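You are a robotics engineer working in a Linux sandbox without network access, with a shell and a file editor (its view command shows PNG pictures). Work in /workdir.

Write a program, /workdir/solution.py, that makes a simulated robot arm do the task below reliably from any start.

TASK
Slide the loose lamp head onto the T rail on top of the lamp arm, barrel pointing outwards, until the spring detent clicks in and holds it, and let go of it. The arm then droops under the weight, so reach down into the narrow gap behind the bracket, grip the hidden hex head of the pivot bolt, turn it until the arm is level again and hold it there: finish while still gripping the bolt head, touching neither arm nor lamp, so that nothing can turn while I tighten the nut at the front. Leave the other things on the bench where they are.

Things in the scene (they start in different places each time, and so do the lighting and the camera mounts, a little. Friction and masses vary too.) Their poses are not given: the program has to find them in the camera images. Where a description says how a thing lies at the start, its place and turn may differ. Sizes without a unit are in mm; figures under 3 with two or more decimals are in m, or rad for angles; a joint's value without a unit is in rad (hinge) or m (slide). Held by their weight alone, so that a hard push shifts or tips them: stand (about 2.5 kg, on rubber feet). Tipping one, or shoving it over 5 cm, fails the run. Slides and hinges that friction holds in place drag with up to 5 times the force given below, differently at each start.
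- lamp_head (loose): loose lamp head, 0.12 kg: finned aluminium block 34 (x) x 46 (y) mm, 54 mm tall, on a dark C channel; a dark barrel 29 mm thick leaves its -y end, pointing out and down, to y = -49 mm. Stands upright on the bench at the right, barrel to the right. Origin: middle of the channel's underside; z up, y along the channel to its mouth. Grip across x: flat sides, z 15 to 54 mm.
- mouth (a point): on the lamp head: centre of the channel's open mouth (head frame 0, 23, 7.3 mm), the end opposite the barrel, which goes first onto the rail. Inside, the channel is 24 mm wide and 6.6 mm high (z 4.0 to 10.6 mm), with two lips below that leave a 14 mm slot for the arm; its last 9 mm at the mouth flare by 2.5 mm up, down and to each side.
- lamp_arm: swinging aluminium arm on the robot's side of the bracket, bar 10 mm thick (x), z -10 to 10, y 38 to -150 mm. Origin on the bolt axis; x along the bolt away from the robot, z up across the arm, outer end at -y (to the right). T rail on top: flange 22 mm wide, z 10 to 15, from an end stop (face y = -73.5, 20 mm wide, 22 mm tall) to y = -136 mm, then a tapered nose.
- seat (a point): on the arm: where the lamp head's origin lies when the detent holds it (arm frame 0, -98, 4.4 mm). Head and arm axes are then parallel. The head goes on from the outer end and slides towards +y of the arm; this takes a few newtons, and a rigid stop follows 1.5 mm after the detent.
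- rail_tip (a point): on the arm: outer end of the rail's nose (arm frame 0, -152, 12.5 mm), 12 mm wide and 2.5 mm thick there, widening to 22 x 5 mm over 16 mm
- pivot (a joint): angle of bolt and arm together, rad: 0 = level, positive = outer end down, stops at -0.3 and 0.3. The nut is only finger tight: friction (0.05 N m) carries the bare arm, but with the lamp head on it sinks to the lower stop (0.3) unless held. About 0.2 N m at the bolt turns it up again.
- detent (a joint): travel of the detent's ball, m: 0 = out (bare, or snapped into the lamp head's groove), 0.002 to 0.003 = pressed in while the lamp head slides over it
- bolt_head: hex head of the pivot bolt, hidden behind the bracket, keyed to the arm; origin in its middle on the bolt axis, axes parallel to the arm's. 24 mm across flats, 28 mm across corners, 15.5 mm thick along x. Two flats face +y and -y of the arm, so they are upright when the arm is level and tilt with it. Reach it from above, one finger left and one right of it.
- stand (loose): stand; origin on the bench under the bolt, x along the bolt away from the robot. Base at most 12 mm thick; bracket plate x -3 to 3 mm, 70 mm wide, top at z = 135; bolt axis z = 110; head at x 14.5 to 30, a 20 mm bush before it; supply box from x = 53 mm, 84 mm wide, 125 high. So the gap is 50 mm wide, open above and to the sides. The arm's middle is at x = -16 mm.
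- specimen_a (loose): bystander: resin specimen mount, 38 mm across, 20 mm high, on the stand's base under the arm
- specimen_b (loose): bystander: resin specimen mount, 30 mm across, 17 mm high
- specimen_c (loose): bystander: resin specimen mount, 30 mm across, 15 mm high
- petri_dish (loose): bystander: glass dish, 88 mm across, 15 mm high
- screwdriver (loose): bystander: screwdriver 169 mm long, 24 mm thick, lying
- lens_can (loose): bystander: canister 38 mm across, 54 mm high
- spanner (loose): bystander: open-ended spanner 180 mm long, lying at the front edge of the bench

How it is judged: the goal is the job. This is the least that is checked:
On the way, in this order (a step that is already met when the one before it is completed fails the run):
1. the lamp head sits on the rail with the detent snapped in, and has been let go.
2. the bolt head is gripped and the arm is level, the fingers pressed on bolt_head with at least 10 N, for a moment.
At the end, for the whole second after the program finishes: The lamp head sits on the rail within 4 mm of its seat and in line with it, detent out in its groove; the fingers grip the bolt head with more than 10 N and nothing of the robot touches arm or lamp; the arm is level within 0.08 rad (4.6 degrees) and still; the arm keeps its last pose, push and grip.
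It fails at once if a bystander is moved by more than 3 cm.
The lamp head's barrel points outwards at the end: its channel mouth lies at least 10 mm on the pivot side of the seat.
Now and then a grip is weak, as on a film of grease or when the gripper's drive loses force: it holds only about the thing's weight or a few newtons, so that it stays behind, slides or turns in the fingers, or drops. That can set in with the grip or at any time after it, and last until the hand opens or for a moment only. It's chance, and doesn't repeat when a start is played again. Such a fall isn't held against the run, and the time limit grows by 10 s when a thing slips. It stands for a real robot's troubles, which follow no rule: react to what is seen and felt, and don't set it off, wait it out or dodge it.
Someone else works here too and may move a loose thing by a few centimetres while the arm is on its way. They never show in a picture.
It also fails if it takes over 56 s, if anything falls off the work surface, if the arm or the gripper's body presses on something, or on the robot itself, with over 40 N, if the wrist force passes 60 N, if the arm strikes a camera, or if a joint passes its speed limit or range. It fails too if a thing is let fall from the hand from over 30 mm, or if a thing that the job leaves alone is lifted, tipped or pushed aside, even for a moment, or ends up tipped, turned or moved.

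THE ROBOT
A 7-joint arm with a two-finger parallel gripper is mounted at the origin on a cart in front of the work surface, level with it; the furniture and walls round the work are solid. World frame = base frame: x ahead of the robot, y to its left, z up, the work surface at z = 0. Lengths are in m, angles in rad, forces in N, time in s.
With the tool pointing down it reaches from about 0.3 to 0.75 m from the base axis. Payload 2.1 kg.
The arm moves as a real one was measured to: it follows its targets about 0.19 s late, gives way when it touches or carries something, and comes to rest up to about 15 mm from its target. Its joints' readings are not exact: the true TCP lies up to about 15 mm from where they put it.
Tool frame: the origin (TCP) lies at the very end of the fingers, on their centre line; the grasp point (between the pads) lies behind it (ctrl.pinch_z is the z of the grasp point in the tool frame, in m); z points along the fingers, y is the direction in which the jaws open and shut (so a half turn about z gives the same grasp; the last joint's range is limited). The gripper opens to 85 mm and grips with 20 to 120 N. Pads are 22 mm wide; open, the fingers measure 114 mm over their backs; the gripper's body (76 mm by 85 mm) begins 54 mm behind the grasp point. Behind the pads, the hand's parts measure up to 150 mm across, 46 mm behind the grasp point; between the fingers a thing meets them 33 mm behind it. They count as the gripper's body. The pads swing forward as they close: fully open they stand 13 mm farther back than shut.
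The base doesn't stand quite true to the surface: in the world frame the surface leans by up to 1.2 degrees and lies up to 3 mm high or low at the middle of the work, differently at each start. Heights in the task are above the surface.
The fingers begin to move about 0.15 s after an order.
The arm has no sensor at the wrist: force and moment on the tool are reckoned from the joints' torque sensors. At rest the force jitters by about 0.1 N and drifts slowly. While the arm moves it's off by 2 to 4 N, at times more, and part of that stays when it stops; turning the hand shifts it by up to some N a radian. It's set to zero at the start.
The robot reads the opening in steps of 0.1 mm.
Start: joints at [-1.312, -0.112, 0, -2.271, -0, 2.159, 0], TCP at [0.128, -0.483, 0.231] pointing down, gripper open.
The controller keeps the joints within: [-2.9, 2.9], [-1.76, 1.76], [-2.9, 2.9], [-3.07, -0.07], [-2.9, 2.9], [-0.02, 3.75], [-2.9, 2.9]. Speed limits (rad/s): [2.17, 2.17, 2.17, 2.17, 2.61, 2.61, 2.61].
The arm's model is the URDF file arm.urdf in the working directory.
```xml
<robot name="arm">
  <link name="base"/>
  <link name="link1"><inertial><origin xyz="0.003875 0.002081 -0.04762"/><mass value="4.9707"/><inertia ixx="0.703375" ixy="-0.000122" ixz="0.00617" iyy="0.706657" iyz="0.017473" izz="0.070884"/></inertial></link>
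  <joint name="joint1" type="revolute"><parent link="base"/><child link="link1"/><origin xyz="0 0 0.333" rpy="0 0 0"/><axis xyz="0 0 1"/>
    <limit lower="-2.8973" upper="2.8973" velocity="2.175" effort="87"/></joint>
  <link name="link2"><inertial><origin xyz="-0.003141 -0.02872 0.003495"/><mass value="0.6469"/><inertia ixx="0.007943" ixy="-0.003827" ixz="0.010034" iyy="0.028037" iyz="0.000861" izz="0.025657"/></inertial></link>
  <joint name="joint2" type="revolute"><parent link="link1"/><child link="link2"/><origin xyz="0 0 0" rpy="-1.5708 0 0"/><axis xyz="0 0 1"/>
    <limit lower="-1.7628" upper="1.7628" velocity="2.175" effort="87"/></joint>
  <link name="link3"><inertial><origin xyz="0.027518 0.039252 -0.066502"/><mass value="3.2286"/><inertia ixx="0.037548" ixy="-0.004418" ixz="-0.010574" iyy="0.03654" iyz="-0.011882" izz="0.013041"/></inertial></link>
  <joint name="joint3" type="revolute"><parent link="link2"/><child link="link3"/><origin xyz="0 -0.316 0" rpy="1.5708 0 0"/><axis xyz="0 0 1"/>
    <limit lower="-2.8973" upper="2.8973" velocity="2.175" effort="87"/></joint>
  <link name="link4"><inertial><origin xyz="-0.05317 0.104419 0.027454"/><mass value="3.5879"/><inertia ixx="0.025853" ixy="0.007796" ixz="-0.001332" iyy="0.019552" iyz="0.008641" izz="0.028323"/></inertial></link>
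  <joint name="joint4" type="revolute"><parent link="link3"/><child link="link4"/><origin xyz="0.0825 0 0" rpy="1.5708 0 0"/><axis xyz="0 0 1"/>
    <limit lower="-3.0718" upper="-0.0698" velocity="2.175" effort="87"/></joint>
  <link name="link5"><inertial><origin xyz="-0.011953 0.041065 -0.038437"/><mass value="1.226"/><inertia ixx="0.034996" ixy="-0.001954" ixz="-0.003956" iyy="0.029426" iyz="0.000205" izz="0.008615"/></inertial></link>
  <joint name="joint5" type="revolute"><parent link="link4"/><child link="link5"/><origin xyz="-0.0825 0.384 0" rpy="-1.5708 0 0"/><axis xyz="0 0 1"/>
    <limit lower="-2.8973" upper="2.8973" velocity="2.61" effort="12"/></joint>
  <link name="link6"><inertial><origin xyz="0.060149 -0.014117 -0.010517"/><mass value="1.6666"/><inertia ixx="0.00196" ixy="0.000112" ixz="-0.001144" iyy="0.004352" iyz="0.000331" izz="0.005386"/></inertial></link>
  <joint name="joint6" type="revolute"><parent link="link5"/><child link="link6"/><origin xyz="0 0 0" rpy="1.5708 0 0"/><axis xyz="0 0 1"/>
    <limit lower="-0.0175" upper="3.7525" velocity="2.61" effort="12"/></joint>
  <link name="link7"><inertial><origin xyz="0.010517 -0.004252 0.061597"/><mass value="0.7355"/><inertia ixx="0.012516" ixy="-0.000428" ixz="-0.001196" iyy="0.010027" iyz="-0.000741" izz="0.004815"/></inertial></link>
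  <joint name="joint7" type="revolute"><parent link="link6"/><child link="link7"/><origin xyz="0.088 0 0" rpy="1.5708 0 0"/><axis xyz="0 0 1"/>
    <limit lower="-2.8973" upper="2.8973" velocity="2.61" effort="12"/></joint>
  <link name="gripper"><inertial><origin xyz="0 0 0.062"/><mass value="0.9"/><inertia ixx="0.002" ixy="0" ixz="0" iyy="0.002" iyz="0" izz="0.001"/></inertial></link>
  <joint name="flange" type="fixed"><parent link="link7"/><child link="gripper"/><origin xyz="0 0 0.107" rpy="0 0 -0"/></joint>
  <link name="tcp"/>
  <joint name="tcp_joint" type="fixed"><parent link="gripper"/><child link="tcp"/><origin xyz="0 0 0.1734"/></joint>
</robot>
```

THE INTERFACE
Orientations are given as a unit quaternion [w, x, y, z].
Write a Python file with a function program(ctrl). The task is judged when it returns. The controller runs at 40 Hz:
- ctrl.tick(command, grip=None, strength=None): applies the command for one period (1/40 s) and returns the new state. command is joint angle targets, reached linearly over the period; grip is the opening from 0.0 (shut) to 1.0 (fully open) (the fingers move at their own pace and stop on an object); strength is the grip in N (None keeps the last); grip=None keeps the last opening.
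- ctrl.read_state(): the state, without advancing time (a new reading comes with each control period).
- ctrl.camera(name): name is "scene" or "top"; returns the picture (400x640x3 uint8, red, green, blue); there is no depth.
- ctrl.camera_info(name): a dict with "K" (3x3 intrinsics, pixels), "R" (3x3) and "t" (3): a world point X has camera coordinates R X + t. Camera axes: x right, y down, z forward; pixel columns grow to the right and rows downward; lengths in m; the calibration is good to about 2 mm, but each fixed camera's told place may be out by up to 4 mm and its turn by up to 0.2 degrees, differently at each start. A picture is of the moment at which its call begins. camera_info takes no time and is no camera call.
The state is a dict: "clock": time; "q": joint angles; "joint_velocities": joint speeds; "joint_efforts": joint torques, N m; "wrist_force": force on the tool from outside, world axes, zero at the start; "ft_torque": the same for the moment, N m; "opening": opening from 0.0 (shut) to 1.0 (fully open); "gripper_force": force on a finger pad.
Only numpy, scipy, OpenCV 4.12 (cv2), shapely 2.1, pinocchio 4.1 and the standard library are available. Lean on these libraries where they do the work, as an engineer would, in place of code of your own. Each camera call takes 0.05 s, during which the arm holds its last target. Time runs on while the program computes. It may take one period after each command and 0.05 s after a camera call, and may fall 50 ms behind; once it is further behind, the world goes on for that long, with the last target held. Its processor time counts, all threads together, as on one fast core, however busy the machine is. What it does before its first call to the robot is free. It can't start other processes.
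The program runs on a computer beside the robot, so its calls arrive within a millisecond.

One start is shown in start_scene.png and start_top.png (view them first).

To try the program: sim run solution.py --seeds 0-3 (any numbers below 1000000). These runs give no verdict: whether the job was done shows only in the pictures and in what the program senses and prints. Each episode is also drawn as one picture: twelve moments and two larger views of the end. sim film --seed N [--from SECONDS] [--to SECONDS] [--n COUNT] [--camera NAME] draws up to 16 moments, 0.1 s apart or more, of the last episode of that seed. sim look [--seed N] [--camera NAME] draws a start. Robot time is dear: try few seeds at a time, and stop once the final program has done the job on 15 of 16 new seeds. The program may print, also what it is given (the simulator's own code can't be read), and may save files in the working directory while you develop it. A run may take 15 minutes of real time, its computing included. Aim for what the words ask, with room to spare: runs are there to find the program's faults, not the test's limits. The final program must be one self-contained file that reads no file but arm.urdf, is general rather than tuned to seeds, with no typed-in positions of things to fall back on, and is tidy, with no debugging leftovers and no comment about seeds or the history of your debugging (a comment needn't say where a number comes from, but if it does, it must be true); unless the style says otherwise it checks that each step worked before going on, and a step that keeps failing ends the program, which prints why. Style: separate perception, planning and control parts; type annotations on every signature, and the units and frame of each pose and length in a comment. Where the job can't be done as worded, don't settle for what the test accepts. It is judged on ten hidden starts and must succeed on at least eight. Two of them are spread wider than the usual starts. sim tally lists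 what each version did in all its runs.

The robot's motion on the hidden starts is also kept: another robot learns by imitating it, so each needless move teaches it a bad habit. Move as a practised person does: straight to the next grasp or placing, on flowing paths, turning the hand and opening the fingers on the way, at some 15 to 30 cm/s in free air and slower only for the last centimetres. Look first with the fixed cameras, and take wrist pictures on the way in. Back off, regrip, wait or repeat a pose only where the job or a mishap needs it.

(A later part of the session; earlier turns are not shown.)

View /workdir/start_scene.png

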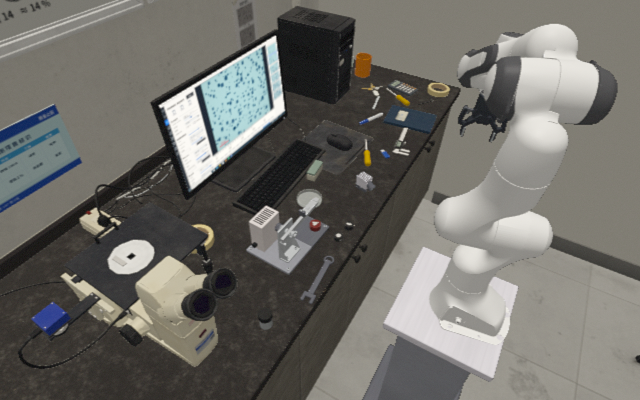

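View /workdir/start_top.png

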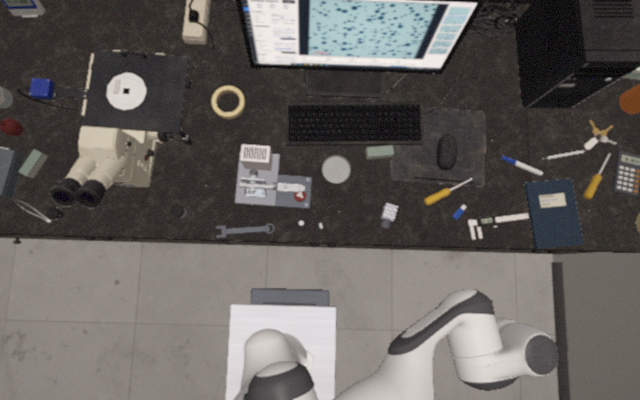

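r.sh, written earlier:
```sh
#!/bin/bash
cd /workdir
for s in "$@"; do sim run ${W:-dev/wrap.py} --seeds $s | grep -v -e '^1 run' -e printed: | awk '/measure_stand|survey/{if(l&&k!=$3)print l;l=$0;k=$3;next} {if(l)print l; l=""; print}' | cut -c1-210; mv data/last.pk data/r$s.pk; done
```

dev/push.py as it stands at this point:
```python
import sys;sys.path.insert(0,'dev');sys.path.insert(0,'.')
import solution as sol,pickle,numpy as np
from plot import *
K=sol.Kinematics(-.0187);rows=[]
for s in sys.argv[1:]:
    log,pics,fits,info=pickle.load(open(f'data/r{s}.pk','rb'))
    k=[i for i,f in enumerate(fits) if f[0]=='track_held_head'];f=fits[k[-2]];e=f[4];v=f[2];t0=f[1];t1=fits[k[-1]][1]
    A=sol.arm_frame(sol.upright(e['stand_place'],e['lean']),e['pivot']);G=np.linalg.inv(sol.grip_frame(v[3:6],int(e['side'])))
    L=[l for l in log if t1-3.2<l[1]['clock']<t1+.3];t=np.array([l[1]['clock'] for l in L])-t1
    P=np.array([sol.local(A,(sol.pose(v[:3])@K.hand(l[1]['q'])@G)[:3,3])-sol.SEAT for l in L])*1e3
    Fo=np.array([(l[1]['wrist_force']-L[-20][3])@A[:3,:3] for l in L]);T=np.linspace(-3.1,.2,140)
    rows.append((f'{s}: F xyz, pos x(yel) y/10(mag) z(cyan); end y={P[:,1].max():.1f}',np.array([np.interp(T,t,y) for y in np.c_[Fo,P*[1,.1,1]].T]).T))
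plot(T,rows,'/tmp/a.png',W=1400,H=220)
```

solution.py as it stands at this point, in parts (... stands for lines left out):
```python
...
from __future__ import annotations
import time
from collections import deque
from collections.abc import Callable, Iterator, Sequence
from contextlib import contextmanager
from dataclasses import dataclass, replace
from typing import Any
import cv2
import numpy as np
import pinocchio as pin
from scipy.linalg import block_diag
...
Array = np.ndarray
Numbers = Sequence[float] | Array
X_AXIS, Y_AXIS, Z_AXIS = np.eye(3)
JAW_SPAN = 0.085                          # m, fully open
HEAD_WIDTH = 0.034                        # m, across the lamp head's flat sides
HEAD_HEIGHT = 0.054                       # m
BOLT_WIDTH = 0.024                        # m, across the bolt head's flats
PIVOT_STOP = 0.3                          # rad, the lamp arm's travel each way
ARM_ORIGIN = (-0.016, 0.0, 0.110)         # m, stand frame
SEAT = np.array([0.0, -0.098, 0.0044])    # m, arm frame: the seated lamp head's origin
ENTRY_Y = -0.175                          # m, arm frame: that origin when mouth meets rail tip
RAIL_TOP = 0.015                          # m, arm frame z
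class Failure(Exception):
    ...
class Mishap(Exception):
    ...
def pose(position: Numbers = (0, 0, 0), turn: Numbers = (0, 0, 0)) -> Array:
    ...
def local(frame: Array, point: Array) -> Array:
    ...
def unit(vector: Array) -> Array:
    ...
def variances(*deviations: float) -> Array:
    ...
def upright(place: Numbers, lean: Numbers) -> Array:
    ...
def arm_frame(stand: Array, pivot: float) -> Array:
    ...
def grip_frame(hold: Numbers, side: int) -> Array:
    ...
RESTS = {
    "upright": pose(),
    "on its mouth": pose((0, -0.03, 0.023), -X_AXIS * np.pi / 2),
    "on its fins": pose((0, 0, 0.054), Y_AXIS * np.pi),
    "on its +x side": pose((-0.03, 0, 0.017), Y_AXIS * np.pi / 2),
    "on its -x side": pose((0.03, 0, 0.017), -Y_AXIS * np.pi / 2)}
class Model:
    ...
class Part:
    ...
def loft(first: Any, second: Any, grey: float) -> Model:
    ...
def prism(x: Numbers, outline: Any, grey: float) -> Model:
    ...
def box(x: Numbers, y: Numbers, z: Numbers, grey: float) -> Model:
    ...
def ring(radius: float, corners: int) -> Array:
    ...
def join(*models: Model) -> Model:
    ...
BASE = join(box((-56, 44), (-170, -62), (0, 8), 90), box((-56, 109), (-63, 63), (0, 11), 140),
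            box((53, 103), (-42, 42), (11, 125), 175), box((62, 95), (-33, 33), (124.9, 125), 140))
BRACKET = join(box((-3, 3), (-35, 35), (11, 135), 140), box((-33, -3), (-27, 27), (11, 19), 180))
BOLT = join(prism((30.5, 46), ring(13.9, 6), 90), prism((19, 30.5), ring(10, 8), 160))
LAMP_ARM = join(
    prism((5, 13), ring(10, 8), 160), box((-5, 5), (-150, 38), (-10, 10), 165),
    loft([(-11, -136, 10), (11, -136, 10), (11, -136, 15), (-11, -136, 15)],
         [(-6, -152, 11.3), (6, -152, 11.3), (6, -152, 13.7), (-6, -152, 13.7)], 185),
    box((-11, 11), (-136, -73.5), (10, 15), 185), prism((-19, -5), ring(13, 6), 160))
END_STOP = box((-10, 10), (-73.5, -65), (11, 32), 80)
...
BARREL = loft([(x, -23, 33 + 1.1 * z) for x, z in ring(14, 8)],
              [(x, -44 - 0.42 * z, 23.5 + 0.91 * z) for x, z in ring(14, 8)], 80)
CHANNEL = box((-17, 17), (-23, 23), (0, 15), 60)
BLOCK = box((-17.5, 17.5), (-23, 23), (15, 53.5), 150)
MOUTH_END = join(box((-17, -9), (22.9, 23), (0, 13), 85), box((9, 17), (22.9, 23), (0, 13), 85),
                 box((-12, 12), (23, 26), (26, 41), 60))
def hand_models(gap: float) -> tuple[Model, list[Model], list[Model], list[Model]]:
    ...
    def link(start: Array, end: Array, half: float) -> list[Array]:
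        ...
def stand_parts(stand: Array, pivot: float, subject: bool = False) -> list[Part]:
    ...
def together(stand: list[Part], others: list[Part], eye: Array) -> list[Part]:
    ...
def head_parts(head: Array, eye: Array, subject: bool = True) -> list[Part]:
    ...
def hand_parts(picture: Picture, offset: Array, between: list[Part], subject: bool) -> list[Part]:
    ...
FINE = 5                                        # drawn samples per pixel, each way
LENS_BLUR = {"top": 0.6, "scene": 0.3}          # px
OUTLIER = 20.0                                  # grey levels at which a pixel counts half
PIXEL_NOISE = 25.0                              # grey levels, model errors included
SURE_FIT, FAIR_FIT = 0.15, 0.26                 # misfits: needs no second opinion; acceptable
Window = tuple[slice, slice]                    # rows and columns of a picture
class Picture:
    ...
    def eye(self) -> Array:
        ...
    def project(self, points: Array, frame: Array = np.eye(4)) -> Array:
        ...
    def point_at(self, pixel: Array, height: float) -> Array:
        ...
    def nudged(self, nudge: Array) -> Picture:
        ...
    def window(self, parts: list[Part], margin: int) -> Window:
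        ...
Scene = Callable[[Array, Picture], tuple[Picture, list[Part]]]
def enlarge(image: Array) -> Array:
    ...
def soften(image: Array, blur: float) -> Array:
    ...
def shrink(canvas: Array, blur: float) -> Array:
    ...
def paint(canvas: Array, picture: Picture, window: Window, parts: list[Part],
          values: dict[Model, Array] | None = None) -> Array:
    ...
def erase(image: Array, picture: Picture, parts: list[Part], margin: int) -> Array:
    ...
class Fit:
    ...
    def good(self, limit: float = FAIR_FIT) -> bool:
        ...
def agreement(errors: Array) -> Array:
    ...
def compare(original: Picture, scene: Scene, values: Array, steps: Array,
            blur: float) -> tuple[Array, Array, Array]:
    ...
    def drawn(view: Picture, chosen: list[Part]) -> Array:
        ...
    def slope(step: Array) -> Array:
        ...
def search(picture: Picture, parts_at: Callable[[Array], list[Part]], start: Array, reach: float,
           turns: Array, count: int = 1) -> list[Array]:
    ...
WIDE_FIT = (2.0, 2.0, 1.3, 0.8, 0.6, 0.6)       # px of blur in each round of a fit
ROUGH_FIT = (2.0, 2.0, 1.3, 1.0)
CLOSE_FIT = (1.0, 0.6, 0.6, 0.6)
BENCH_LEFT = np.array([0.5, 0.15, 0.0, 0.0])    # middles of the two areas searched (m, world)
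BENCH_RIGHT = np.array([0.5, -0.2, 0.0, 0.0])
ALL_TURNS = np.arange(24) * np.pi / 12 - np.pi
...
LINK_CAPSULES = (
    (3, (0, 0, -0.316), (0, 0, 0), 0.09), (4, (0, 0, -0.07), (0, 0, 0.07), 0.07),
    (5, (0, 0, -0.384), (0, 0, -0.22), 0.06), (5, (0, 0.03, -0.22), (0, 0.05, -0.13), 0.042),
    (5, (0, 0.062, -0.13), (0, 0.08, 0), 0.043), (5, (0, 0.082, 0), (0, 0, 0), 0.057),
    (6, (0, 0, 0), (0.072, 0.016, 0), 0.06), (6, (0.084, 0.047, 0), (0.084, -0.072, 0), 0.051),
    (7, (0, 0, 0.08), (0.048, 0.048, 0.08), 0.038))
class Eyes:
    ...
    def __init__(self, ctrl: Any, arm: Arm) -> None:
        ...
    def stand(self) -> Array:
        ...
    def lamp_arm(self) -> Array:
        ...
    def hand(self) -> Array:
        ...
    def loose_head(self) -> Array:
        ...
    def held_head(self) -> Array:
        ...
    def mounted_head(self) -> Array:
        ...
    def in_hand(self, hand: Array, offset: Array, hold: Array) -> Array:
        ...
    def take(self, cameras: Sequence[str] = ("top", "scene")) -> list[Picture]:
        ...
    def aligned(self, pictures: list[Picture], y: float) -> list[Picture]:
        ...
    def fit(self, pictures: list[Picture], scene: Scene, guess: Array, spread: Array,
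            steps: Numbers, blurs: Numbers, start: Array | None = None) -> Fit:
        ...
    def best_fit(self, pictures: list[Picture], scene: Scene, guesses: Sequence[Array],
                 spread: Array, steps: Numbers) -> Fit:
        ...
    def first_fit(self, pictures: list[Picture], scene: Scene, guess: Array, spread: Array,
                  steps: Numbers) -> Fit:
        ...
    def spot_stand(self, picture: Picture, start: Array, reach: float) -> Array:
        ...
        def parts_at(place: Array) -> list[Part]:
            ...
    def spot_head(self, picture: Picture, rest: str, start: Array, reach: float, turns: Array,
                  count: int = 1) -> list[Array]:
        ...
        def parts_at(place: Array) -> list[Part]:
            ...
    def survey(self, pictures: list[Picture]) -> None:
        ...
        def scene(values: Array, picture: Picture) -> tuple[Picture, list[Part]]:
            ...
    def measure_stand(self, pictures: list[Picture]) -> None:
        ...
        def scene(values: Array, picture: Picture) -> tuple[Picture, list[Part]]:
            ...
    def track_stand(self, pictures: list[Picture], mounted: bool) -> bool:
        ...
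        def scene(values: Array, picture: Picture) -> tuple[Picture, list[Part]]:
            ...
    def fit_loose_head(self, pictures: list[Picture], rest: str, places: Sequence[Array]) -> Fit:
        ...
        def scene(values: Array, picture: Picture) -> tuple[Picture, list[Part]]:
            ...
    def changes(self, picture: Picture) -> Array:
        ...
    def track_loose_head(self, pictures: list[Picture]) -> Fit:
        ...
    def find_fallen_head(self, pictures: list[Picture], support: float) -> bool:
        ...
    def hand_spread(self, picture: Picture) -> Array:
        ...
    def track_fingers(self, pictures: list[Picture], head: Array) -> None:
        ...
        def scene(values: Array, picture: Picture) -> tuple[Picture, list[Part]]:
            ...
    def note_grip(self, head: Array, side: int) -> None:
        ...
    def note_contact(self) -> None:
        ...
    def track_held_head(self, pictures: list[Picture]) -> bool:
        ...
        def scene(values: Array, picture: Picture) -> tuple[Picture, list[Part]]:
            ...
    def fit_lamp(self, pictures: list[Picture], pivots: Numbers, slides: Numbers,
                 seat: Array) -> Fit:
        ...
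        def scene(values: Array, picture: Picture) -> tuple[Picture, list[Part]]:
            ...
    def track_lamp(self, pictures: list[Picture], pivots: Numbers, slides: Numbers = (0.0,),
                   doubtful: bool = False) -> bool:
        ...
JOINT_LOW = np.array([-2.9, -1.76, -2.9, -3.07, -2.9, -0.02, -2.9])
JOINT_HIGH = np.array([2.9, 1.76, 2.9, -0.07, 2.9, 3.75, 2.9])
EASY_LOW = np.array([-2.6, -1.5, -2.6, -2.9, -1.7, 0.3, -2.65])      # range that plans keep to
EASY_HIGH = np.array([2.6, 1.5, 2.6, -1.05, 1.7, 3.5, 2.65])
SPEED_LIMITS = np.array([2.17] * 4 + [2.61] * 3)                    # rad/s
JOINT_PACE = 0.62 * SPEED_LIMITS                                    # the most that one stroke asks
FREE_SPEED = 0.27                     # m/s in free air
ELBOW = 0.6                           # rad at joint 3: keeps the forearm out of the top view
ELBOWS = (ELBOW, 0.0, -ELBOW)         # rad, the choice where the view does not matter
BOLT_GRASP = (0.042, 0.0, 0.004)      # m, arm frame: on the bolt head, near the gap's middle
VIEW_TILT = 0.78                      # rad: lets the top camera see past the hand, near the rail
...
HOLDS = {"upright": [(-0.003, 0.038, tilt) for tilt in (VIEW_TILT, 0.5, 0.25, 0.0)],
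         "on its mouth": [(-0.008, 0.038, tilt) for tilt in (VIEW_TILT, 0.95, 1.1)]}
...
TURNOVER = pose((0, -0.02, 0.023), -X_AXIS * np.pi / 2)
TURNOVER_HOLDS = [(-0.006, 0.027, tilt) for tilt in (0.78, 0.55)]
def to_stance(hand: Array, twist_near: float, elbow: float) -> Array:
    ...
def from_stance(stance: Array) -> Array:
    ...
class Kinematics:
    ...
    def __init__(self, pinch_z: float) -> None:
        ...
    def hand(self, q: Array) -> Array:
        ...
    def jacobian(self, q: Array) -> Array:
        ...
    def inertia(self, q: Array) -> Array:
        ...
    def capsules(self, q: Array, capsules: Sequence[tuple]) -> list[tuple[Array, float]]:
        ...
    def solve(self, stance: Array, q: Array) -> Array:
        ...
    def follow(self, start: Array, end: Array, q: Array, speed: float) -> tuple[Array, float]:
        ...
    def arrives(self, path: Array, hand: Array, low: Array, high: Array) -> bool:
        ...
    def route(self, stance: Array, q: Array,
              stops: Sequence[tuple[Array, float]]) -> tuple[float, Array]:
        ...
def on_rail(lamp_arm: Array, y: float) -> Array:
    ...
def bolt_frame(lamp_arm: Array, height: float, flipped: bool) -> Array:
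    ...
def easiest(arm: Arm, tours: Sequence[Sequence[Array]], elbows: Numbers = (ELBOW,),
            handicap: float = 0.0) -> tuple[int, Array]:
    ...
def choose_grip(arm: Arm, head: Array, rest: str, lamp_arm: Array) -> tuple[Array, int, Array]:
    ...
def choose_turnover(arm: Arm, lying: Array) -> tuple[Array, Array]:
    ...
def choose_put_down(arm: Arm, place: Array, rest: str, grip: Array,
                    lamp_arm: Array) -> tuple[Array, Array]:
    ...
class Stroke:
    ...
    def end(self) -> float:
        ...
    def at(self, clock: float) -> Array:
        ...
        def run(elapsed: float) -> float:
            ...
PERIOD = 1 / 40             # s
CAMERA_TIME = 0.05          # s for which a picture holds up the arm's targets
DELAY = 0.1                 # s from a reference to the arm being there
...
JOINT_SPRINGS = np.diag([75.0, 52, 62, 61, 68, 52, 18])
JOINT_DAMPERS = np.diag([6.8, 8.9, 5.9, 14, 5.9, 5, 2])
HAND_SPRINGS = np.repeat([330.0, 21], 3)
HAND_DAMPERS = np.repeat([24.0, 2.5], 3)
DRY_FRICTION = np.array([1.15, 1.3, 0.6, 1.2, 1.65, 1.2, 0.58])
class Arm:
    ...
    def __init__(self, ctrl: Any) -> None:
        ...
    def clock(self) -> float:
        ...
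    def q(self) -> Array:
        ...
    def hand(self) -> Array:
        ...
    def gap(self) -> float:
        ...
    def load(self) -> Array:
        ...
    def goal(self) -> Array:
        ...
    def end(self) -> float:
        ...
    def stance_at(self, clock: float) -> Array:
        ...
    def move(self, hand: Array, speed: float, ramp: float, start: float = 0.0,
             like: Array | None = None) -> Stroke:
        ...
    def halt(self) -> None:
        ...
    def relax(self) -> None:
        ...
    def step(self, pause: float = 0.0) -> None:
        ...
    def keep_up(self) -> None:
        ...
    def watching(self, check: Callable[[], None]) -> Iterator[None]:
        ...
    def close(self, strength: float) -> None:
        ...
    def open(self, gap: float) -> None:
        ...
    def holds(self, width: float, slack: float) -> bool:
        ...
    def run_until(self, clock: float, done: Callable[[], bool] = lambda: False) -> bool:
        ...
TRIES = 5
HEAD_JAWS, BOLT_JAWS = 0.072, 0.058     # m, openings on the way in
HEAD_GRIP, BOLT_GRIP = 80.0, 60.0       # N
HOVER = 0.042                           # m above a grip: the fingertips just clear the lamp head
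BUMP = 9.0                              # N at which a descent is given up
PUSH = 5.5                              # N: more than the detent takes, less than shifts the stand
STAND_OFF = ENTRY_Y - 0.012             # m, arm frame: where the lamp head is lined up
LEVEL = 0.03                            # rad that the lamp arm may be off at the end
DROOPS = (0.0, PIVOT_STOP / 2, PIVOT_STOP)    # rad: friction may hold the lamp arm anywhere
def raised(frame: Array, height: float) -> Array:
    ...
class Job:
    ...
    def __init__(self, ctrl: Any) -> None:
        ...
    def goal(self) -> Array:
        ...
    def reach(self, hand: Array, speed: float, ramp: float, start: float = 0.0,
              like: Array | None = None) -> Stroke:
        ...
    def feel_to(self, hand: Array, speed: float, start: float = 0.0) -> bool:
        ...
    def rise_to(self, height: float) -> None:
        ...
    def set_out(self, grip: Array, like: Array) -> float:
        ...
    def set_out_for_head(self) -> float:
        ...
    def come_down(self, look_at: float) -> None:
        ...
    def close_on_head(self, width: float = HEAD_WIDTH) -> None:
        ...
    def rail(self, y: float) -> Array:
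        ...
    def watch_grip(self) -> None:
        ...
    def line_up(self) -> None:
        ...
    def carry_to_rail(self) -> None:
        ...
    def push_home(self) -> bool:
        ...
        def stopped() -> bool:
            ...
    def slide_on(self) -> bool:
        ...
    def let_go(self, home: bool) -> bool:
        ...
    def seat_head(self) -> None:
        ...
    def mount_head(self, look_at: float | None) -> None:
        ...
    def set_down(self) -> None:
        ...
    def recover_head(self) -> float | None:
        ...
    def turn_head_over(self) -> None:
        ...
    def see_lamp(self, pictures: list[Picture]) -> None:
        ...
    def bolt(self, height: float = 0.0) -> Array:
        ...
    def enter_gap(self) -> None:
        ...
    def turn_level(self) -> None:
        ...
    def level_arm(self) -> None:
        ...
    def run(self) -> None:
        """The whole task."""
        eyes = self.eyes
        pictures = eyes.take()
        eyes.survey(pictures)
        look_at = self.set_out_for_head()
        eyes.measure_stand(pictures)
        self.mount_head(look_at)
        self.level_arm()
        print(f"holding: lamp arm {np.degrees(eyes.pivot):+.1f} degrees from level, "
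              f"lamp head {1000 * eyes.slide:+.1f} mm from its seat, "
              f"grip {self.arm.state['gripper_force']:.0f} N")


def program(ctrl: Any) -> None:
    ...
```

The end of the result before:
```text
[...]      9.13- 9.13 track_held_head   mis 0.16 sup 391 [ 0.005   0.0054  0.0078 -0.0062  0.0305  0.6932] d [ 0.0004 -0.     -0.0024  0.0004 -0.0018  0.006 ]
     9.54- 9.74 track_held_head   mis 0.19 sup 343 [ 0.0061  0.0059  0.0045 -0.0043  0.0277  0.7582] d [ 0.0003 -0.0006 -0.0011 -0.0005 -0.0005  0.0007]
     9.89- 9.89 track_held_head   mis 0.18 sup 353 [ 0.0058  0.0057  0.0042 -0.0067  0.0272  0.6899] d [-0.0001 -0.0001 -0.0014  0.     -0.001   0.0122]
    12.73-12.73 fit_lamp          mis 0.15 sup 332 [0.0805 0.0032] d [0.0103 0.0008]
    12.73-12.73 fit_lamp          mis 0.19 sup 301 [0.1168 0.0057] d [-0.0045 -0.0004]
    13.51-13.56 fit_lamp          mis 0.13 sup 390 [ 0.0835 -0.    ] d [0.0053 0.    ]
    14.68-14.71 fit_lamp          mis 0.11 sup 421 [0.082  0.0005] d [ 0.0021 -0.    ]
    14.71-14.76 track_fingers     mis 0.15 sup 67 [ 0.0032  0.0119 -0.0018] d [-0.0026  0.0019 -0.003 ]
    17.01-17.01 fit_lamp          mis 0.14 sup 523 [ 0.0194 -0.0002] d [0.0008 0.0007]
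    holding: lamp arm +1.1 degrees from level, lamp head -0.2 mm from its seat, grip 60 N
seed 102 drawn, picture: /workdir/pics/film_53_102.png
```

```bash
cd /workdir && cat dev/an.py; cat > /tmp/v.py <<'E'
import pickle,sys,cv2,numpy as np
rows=[]
for s in sys.argv[1:]:
    log,pics,fits,ci=pickle.load(open(f'data/r{s}.pk','rb'))
    r=[]
    for n,st,im in pics[2:6]:
        c=ci[n];p=np.array(c['K'])@(np.array(c['R'])@np.array([.5,-.27,.06])+c['t']);u,v=(p[:2]/p[2]).astype(int)
        u=np.clip(u,80,560);v=np.clip(v,80,320)
        x=cv2.resize(im[v-80:v+80,u-80:u+80,::-1],None,fx=2.5,fy=2.5,interpolation=cv2.INTER_CUBIC)
        cv2.putText(x,f"{s} {n} {st['clock']:.2f}",(5,15),0,.5,(0,255,255));r.append(x)
    rows.append(np.hstack(r))
cv2.imwrite('/tmp/c.png',np.vstack(rows))
E
python /tmp/v.py 103 102; python dev/an.py 102 7 10
```

View /tmp/c.png

View /tmp/b.png

```text
import sys;sys.path.insert(0,'dev');sys.path.insert(0,'.')
import solution as sol,pickle,numpy as np
from plot import *
from rc import sheet
log,pics,fits,info=pickle.load(open(f'data/r{sys.argv[1]}.pk','rb'));K=sol.Kinematics(-.0187)
t0,t1=(float(sys.argv[2]),float(sys.argv[3])) if len(sys.argv)>2 else (0,99)
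log=[l for l in log if t0<l[1]['clock']<t1]
t=np.array([l[1]['clock'] for l in log]);g=lambda k:np.array([l[1][k] for l in log]);q=g('q');ref=np.array([l[2] for l in log])
refd=np.array([np.interp(t-.1,t,r) for r in ref.T]).T
H=np.array([K.hand(x) for x in q]);Hr=np.array([K.hand(x) for x in refd]);p=H[:,:3,3]
er=np.array([sol.pin.log3(a[:3,:3]@b[:3,:3].T) for a,b in zip(H,Hr)])
plot(t,[('pos',p-p[0]),('speed, dt',np.c_[np.linalg.norm(np.gradient(p,t,axis=0),axis=1),np.r_[0,np.diff(t)]]),('err mm',np.clip((p-Hr[:,:3,3])*1e3,-12,12)),('rot err mrad',er*1e3),('F',g('wrist_force')),('open,gf',np.c_[g('opening')*85,g('gripper_force')]),('qd',g('joint_velocities'))],'/tmp/a.png',H=190)
ims=[]
for nm,tt,v,views,_ in fits:
    if not t0<=tt<t1:continue
    for cam,gr,bare,clear,dr in views:
        im=np.hstack([gr*(.5+.5*clear),dr]);im=cv2.resize(255*(np.clip(im,0,255)/255)**.7,None,fx=300/max(gr.shape[0],gr.shape[1]*1.25),fy=300/max(gr.shape[0],gr.shape[1]*1.25),interpolation=0).astype(np.uint8)
        cv2.putText(im,f'{nm} {tt:.1f}',(2,12),0,.45,255);ims.append(im)
sheet(ims,1,4,'/tmp/b.png')
```

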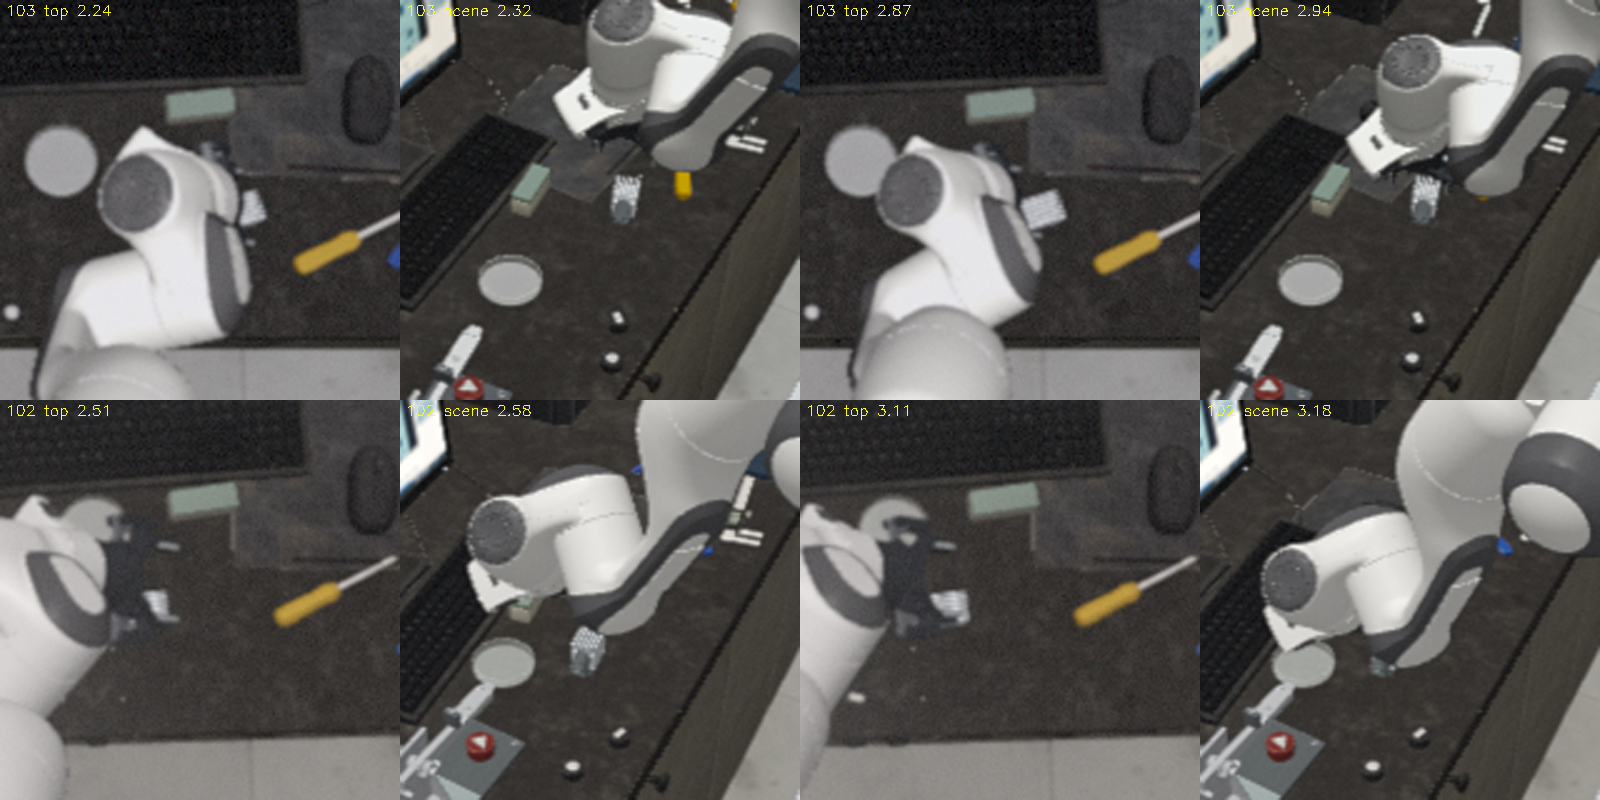

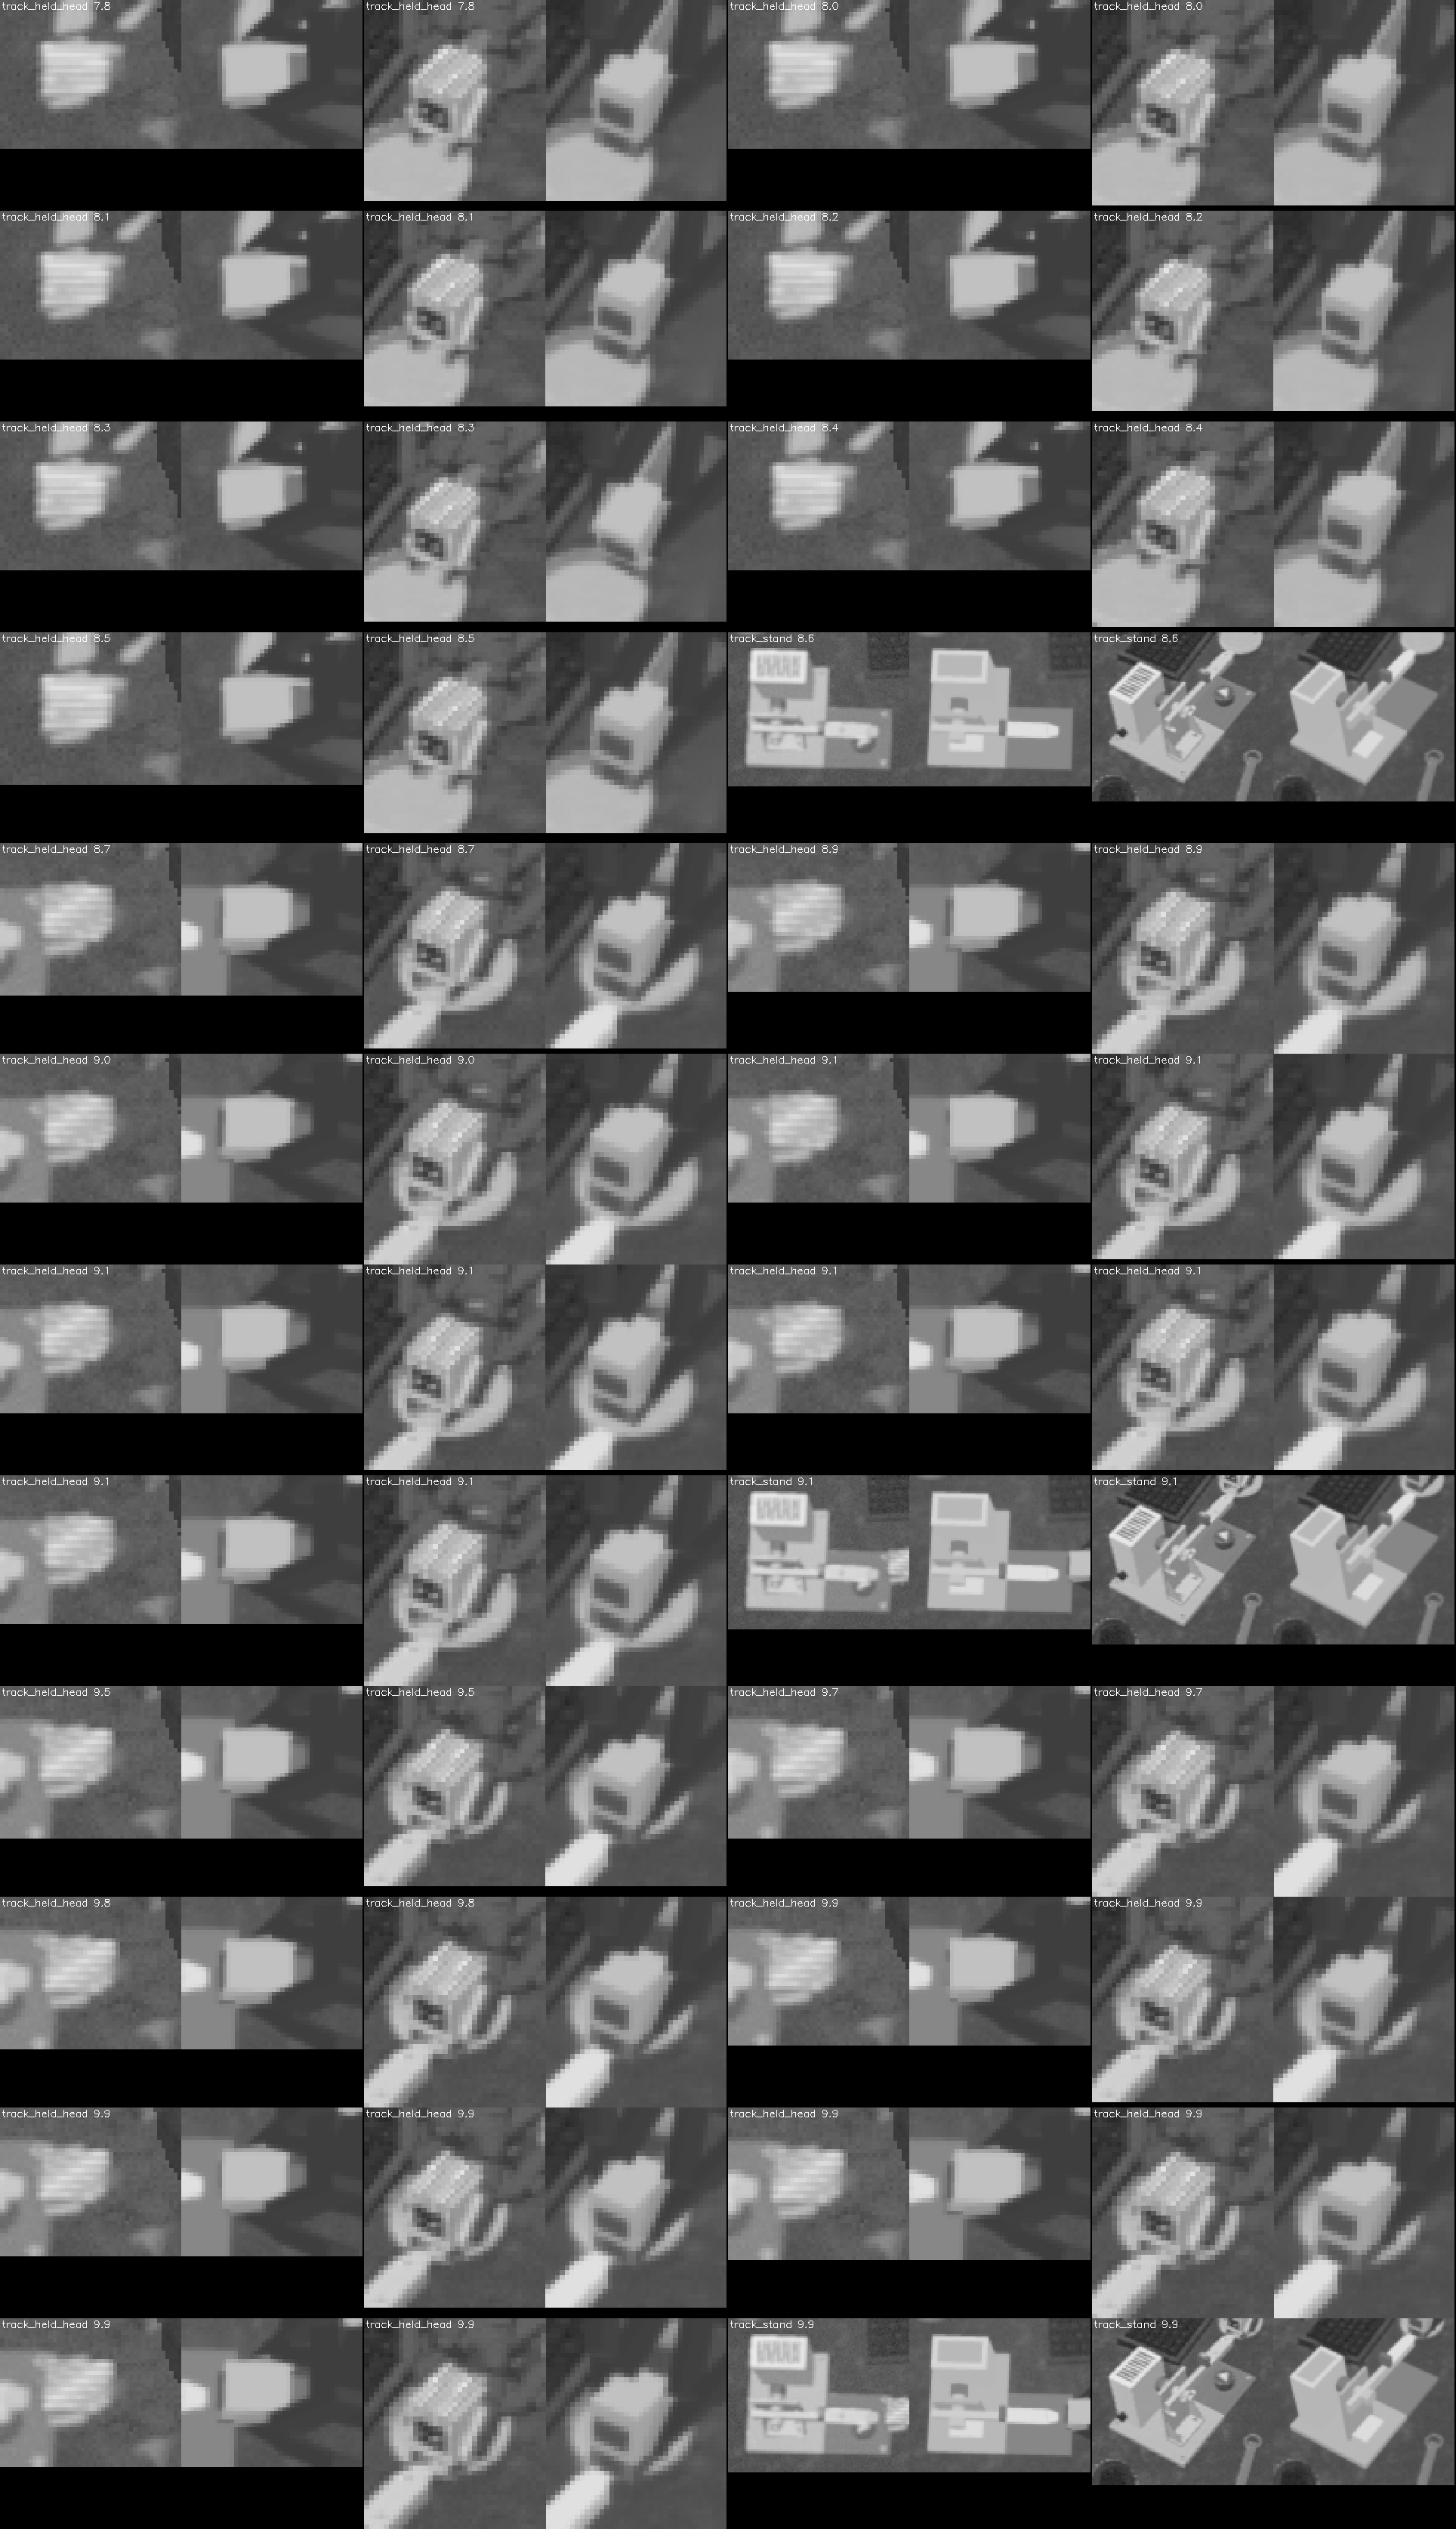

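```bash
cd /workdir && cat > /tmp/e.py <<'E'
exec(open('dev/ed.py').read())
rep('''        eyes.measure_stand(pictures)
        self.mount_head(look_at)
''','''        eyes.measure_stand(pictures)
        self.arm.run_until(look_at - 0.9)                   # later the wrist may hide the fingers
        eyes.track_fingers(eyes.take(), eyes.loose_head)
        self.mount_head(look_at)
''')
save()
E
python /tmp/e.py; python - <<'E'
import pickle
for s in range(12):
    try:
        f=pickle.load(open(f'/workdir/data/r{s}.pk','rb'))[2]
        print(s,[x[2][:4].round(2) for x in f if x[0]=='survey'][-1])
    except Exception as e: print(s,e)
E
dev/r.sh 103 102; python /tmp/v.py 103 102
```

```text
0 [ 0.48 -0.27 -0.   -0.41]
1 [ 0.5  -0.39 -0.    2.07]
2 list index out of range
3 [ 0.49 -0.29  0.   -0.02]
4 [ 0.53 -0.26 -0.   -0.26]
5 [ 0.48 -0.28 -0.    0.61]
6 [ 0.49 -0.31  0.   -2.71]
7 [ 0.55 -0.23  0.   -2.71]
8 [ 0.53 -0.3   0.   -0.58]
9 [ 0.38 -0.29 -0.   -0.17]
10 [ 0.47 -0.23  0.    0.25]
11 [ 0.49 -0.29 -0.    2.12]
seed 103: ran (25.91 s, 1.36 s of it while the program computed)
  peaks (forces smoothed over 0.04 s; joint_speed as a share of its limit): {'wrist_N': 8.5, 'joint_speed': 0.66}; upsets: ['lamp_head was moved 18 mm at 1.6 s']
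     0.10- 0.10 survey            mis 0.08 sup 442 [ 0.4925 -0.3026 -0.0007 -2.8444  0.0065 -0.0021] d [-0.0013  0.004  -0.0007  0.0354  0.0065 -0.0021]
     0.89- 1.09 measure_stand     mis 0.14 sup 5549 [ 0.4895  0.2452  0.0026  0.1148  0.0028 -0.0106 -0.064   0.0057 -0.0023] d [-0.0007 -0.0021  0.0026  0.0148  0.0028 -0.0106 -0.064  -0.0008 -0.0002]
     1.42- 1.54 track_fingers     mis 0.11 sup 2 [-0.0001  0.0031 -0.0045] d [-0.0001  0.0031 -0.0045]
     2.39- 2.47 fit_loose_head    mis 0.16 sup 157 [ 0.4932 -0.3214 -2.8234] d [ 0.0011 -0.0033  0.0016]
     2.64- 2.72 fit_loose_head    mis 0.16 sup 159 [ 0.4933 -0.3217 -2.8267] d [-0.0002  0.0001 -0.0063]
     2.72- 2.84 track_fingers     mis 0.09 sup 0 [ 0.0014  0.0033 -0.0008] d [ 0.0014  0.0033 -0.0008]
     3.07- 3.14 fit_loose_head    mis 0.19 sup 236 [ 0.4925 -0.3198 -2.8197] d [ 0.     -0.0004  0.0003]
     3.32- 3.39 fit_loose_head    mis 0.19 sup 236 [ 0.4925 -0.3197 -2.8204] d [ 0.     -0.0003 -0.001 ]
     3.39- 3.42 track_fingers     mis 0.06 sup 4 [0.     0.0126 0.0039] d [0.     0.0126 0.0039]
     7.47- 7.67 track_held_head   mis 0.30 sup 368 [ 0.0014  0.0125  0.0015 -0.0195  0.0304  0.4962] d [ 0.0014  0.0125  0.0015 -0.0168 -0.0086 -0.0049]
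     8.17- 8.27 track_held_head   mis 0.15 sup 524 [ 0.0021  0.0114  0.0011 -0.0237  0.0347  0.4208] d [-0.001   0.0022  0.0006 -0.0051 -0.0057  0.0471]
    the lamp head is slipping in the fingers; going for a new grip
    11.97-11.97 fit_loose_head    mis 0.13 sup 151 [ 0.4908 -0.3125 -2.8773] d [ 0.0001 -0.0001 -0.0089]
    15.74-15.94 track_held_head   mis 0.14 sup 461 [ 0.0013  0.0127  0.0032 -0.0066  0.0379  0.4608] d [-0.0007  0.0013  0.0021 -0.0038 -0.0009 -0.0399]
    16.19-16.39 track_stand       mis 0.14 sup 5387 [ 0.4894  0.2451  0.1146 -0.015 ] d [-0.     -0.0001  0.0006  0.0013]
    16.49-16.64 track_held_head   mis 0.11 sup 156 [-0.0009  0.0122  0.0022 -0.0068  0.0381  0.4554] d [-0.0022 -0.0005 -0.001  -0.0002  0.0003 -0.0054]
    16.79-16.94 track_held_head   mis 0.10 sup 148 [-0.0013  0.0128  0.0028 -0.0073  0.0378  0.4529] d [-0.0005  0.0006  0.0006 -0.0004 -0.0004 -0.0025]
    19.54-19.54 fit_lamp          mis 0.14 sup 393 [-0.0032  0.0008] d [ 0.0034 -0.0001]
    20.27-20.29 fit_lamp          mis 0.13 sup 471 [-0.0048  0.0007] d [-0.0005  0.0002]
    21.37-21.42 fit_lamp          mis 0.12 sup 472 [-0.0067  0.001 ] d [ 0.0024 -0.    ]
    21.42-21.42 track_stand       mis 0.17 sup 2664 [0.4894 0.2452 0.1211 0.0008] d [0.     0.     0.0065 0.0075]
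    21.64-21.74 track_stand       mis 0.19 sup 2506 [0.4895 0.245  0.1233 0.0122] d [ 0.0001 -0.0002 -0.0022  0.002 ]
    21.89-21.94 fit_lamp          mis 0.11 sup 478 [0.0117 0.0007] d [0.0006 0.0001]
    21.94-21.99 track_fingers     mis 0.15 sup 43 [-0.0045  0.0121  0.0023] d [-0.0021  0.0004  0.0005]
    23.57-23.57 fit_lamp          mis 0.15 sup 443 [0.0227 0.0044] d [-0.0011  0.0004]
    23.57-23.57 track_stand       mis 0.17 sup 3089 [0.4894 0.2453 0.121  0.0273] d [-0.0001  0.0003 -0.0023  0.0046]
    23.57-23.57 track_stand       mis 0.20 sup 2906 [0.4895 0.2451 0.1192 0.0195] d [ 0.0001 -0.0004 -0.0032 -0.0114]
    23.57-23.57 fit_lamp          mis 0.15 sup 443 [0.0148 0.0038] d [-0.001   0.0004]
    holding: lamp arm +0.8 degrees from level, lamp head +3.8 mm from its seat, grip 60 N
seed 103 drawn, picture: /workdir/pics/film_54_103.png
seed 102: ran (37.15 s, 5.05 s of it while the program computed)
  peaks (forces smoothed over 0.04 s; joint_speed as a share of its limit): {'wrist_N': 9.18, 'joint_speed': 0.62}; upsets: ['lamp_head was moved 26 mm at 1.8 s']
     0.10- 0.10 survey            mis 0.09 sup 442 [ 0.5218 -0.2124 -0.001  -3.054   0.0056  0.0044] d [-0.0001  0.0011 -0.001   0.0876  0.0056  0.0044]
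     0.89- 1.09 measure_stand     mis 0.08 sup 5886 [ 0.5682  0.1434 -0.0041 -0.0608  0.0114 -0.0034  0.0458  0.0082 -0.0012] d [ 0.0008  0.0003 -0.0041  0.0392  0.0114 -0.0034  0.0458  0.0026 -0.0055]
     1.67- 1.77 track_fingers     mis 0.11 sup -0 [ 0.001  -0.0005 -0.0003] d [ 0.001  -0.0005 -0.0003]
     2.69- 2.77 fit_loose_head    mis 0.20 sup 217 [ 0.4977 -0.204  -3.0587] d [-0.0077  0.0009  0.0865]
     2.99- 3.07 fit_loose_head    mis 0.17 sup 238 [ 0.4974 -0.2047 -3.045 ] d [ 0.0002 -0.0008 -0.0062]
     3.07- 3.17 track_fingers     mis 0.07 sup 39 [-0.0003  0.0116  0.011 ] d [-0.0003  0.0116  0.011 ]
     3.37- 3.44 fit_loose_head    mis 0.16 sup 159 [ 0.4972 -0.2039 -3.0635] d [ 0.0002 -0.0005 -0.0334]
     3.62- 3.69 fit_loose_head    mis 0.16 sup 159 [ 0.4973 -0.2039 -3.0637] d [ 0.0001 -0.0004 -0.0303]
     3.69- 3.79 track_fingers     mis 0.09 sup 41 [-0.0009  0.0106  0.0133] d [-0.0006 -0.001   0.0023]
    the grip on the lamp head has gone weak; going for a new grip
     9.74- 9.74 fit_loose_head    mis 0.15 sup 216 [ 0.5004 -0.2055 -3.0698] d [-0.     -0.0002 -0.0065]
     9.74- 9.74 fit_loose_head    mis 0.15 sup 216 [ 0.5004 -0.2055 -3.0685] d [-0.0001 -0.0002 -0.0051]
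    the grip on the lamp head has gone weak; going for a new grip
    12.83-12.83 fit_loose_head    mis 0.15 sup 201 [ 0.5013 -0.199  -3.1204] d [-0.     -0.     -0.0039]
    12.83-12.83 fit_loose_head    mis 0.15 sup 201 [ 0.5013 -0.1988 -3.1145] d [-0.     -0.0001 -0.0042]
    16.62-16.82 track_held_head   mis 0.19 sup 379 [ 0.0044  0.0085  0.0114 -0.0031  0.0323  0.7677] d [ 0.0053 -0.0021 -0.0019 -0.0003 -0.0058 -0.013 ]
    17.32-17.43 track_held_head   mis 0.18 sup 389 [ 0.0051  0.0079  0.008  -0.0043  0.0288  0.7443] d [ 0.0007  0.0006 -0.0043  0.0003 -0.0033 -0.0174]
    17.57-17.77 track_held_head   mis 0.18 sup 368 [ 0.0049  0.007   0.0082 -0.0045  0.0312  0.7617] d [ 0.0005 -0.0015 -0.0031 -0.0014 -0.0011 -0.0059]
    17.98-17.98 track_held_head   mis 0.16 sup 381 [ 0.0049  0.0056  0.007  -0.0074  0.0299  0.7116] d [ 0.0003 -0.0005 -0.0033 -0.0004 -0.0026  0.0053]
    19.15-19.15 fit_lamp          mis 0.13 sup 438 [ 0.0499 -0.0726] d [0.0034 0.0004]
    the lamp head did not go onto the rail; lining it up again
    20.27-20.48 track_held_head   mis 0.19 sup 404 [ 0.0054  0.0066  0.0078 -0.0044  0.0304  0.7629] d [ 0.0004 -0.0004 -0.0004  0.0001 -0.0008  0.0011]
    20.48-20.48 track_held_head   mis 0.18 sup 406 [ 0.0057  0.0063  0.0052 -0.0048  0.0275  0.7694] d [ 0.0001 -0.0002 -0.0025 -0.0002 -0.0016  0.0043]
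    21.04-21.24 track_held_head   mis 0.18 sup 406 [ 0.0056  0.0067  0.0071 -0.0044  0.0295  0.7638] d [ 0.0003  0.0002 -0.0007  0.     -0.0009  0.0009]
    21.74-21.74 track_held_head   mis 0.18 sup 411 [ 0.0058  0.0067  0.0056 -0.0045  0.0274  0.7743] d [ 0.      0.0004 -0.0018  0.0005 -0.001   0.0059]
    22.63-22.63 fit_lamp          mis 0.13 sup 432 [ 0.0503 -0.0725] d [0.0048 0.0004]
    the lamp head did not go onto the rail; lining it up again
    23.74-23.94 track_held_head   mis 0.17 sup 412 [ 0.0053  0.0066  0.0064 -0.0047  0.029   0.7598] d [-0.0004 -0.0002 -0.0007 -0.0003 -0.0005 -0.004 ]
    23.94-23.94 track_held_head   mis 0.17 sup 417 [ 0.0052  0.0063  0.0057 -0.0057  0.0279  0.7423] d [ 0.      0.0001 -0.0012  0.0002 -0.0008  0.017 ]
    24.52-24.73 track_held_head   mis 0.17 sup 420 [ 0.0056  0.0064  0.0056 -0.0048  0.0286  0.762 ] d [ 0.0003 -0.0002 -0.0009 -0.0001 -0.0005  0.0022]
    25.20-25.20 track_held_head   mis 0.17 sup 419 [ 0.0055  0.0064  0.0052 -0.0052  0.0276  0.7603] d [ 0.0001  0.0003 -0.0009  0.0008 -0.0004  0.0253]
    26.06-26.06 fit_lamp          mis 0.13 sup 432 [ 0.0495 -0.0728] d [0.0024 0.0005]
    the lamp head did not go onto the rail; lining it up again
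    27.16-27.36 track_held_head   mis 0.17 sup 409 [ 0.0054  0.0064  0.0053 -0.0049  0.0281  0.7594] d [-0.0002  0.     -0.0003 -0.0001 -0.0005 -0.0026]
    27.36-27.36 track_held_head   mis 0.17 sup 413 [ 0.0054  0.0063  0.005  -0.0056  0.0275  0.7443] d [-0.      0.0003 -0.0005  0.0004 -0.0002  0.0103]
    27.92-28.12 track_held_head   mis 0.16 sup 428 [ 0.0058  0.0064  0.0048 -0.005   0.0273  0.7607] d [ 0.0003  0.     -0.0005 -0.0001 -0.0007  0.0013]
    28.59-28.59 track_held_head   mis 0.16 sup 428 [ 0.0057  0.0065  0.0045 -0.0054  0.0266  0.7514] d [-0.0001  0.0003 -0.0006  0.0005 -0.0003  0.0151]
    29.51-29.51 fit_lamp          mis 0.13 sup 421 [ 0.05   -0.0723] d [ 0.0046 -0.0007]
    the lamp head did not go onto the rail; lining it up again
    30.62-30.82 track_held_head   mis 0.17 sup 418 [ 0.0058  0.0063  0.0043 -0.0051  0.0271  0.7583] d [-0.     -0.0001 -0.0005 -0.0001 -0.0003 -0.0024]
    30.82-30.82 track_held_head   mis 0.16 sup 422 [ 0.0058  0.0059  0.0034 -0.0061  0.0255  0.7511] d [ 0.0001  0.0001 -0.0013 -0.0001 -0.0009 -0.0113]
    31.42-31.62 track_held_head   mis 0.17 sup 419 [ 0.0057  0.0063  0.0043 -0.005   0.027   0.7582] d [-0.     -0.     -0.      0.0001 -0.0001 -0.0001]
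    32.12-32.12 track_held_head   mis 0.17 sup 419 [ 0.0057  0.0063  0.0042 -0.005   0.0264  0.7716] d [ 0.      0.0004 -0.0004  0.0003  0.     -0.0088]
    33.02-33.02 fit_lamp          mis 0.13 sup 422 [ 0.0508 -0.0725] d [0.0039 0.0003]
    the lamp head did not go onto the rail; lining it up again
    34.13-34.33 track_held_head   mis 0.16 sup 419 [ 0.0058  0.0062  0.0041 -0.0052  0.0268  0.7575] d [ 0.0001 -0.0001 -0.0002 -0.0002 -0.0002 -0.0007]
    34.33-34.33 track_held_head   mis 0.16 sup 423 [ 0.0058  0.006   0.0035 -0.0057  0.0258  0.7552] d [ 0.0001  0.0001 -0.0008  0.0001 -0.0002 -0.0086]
    34.90-35.10 track_held_head   mis 0.16 sup 425 [ 0.0058  0.0063  0.004  -0.0053  0.0265  0.7592] d [-0.      0.0001 -0.0001 -0.0001 -0.0003  0.0018]
    35.58-35.58 track_held_head   mis 0.16 sup 424 [ 0.0058  0.0063  0.0039 -0.0053  0.0264  0.7585] d [ 0.      0.0006 -0.0003  0.0009  0.0001  0.0162]
    stopped: the lamp head will not go onto the rail
seed 102 drawn, picture: /workdir/pics/film_55_102.png
```

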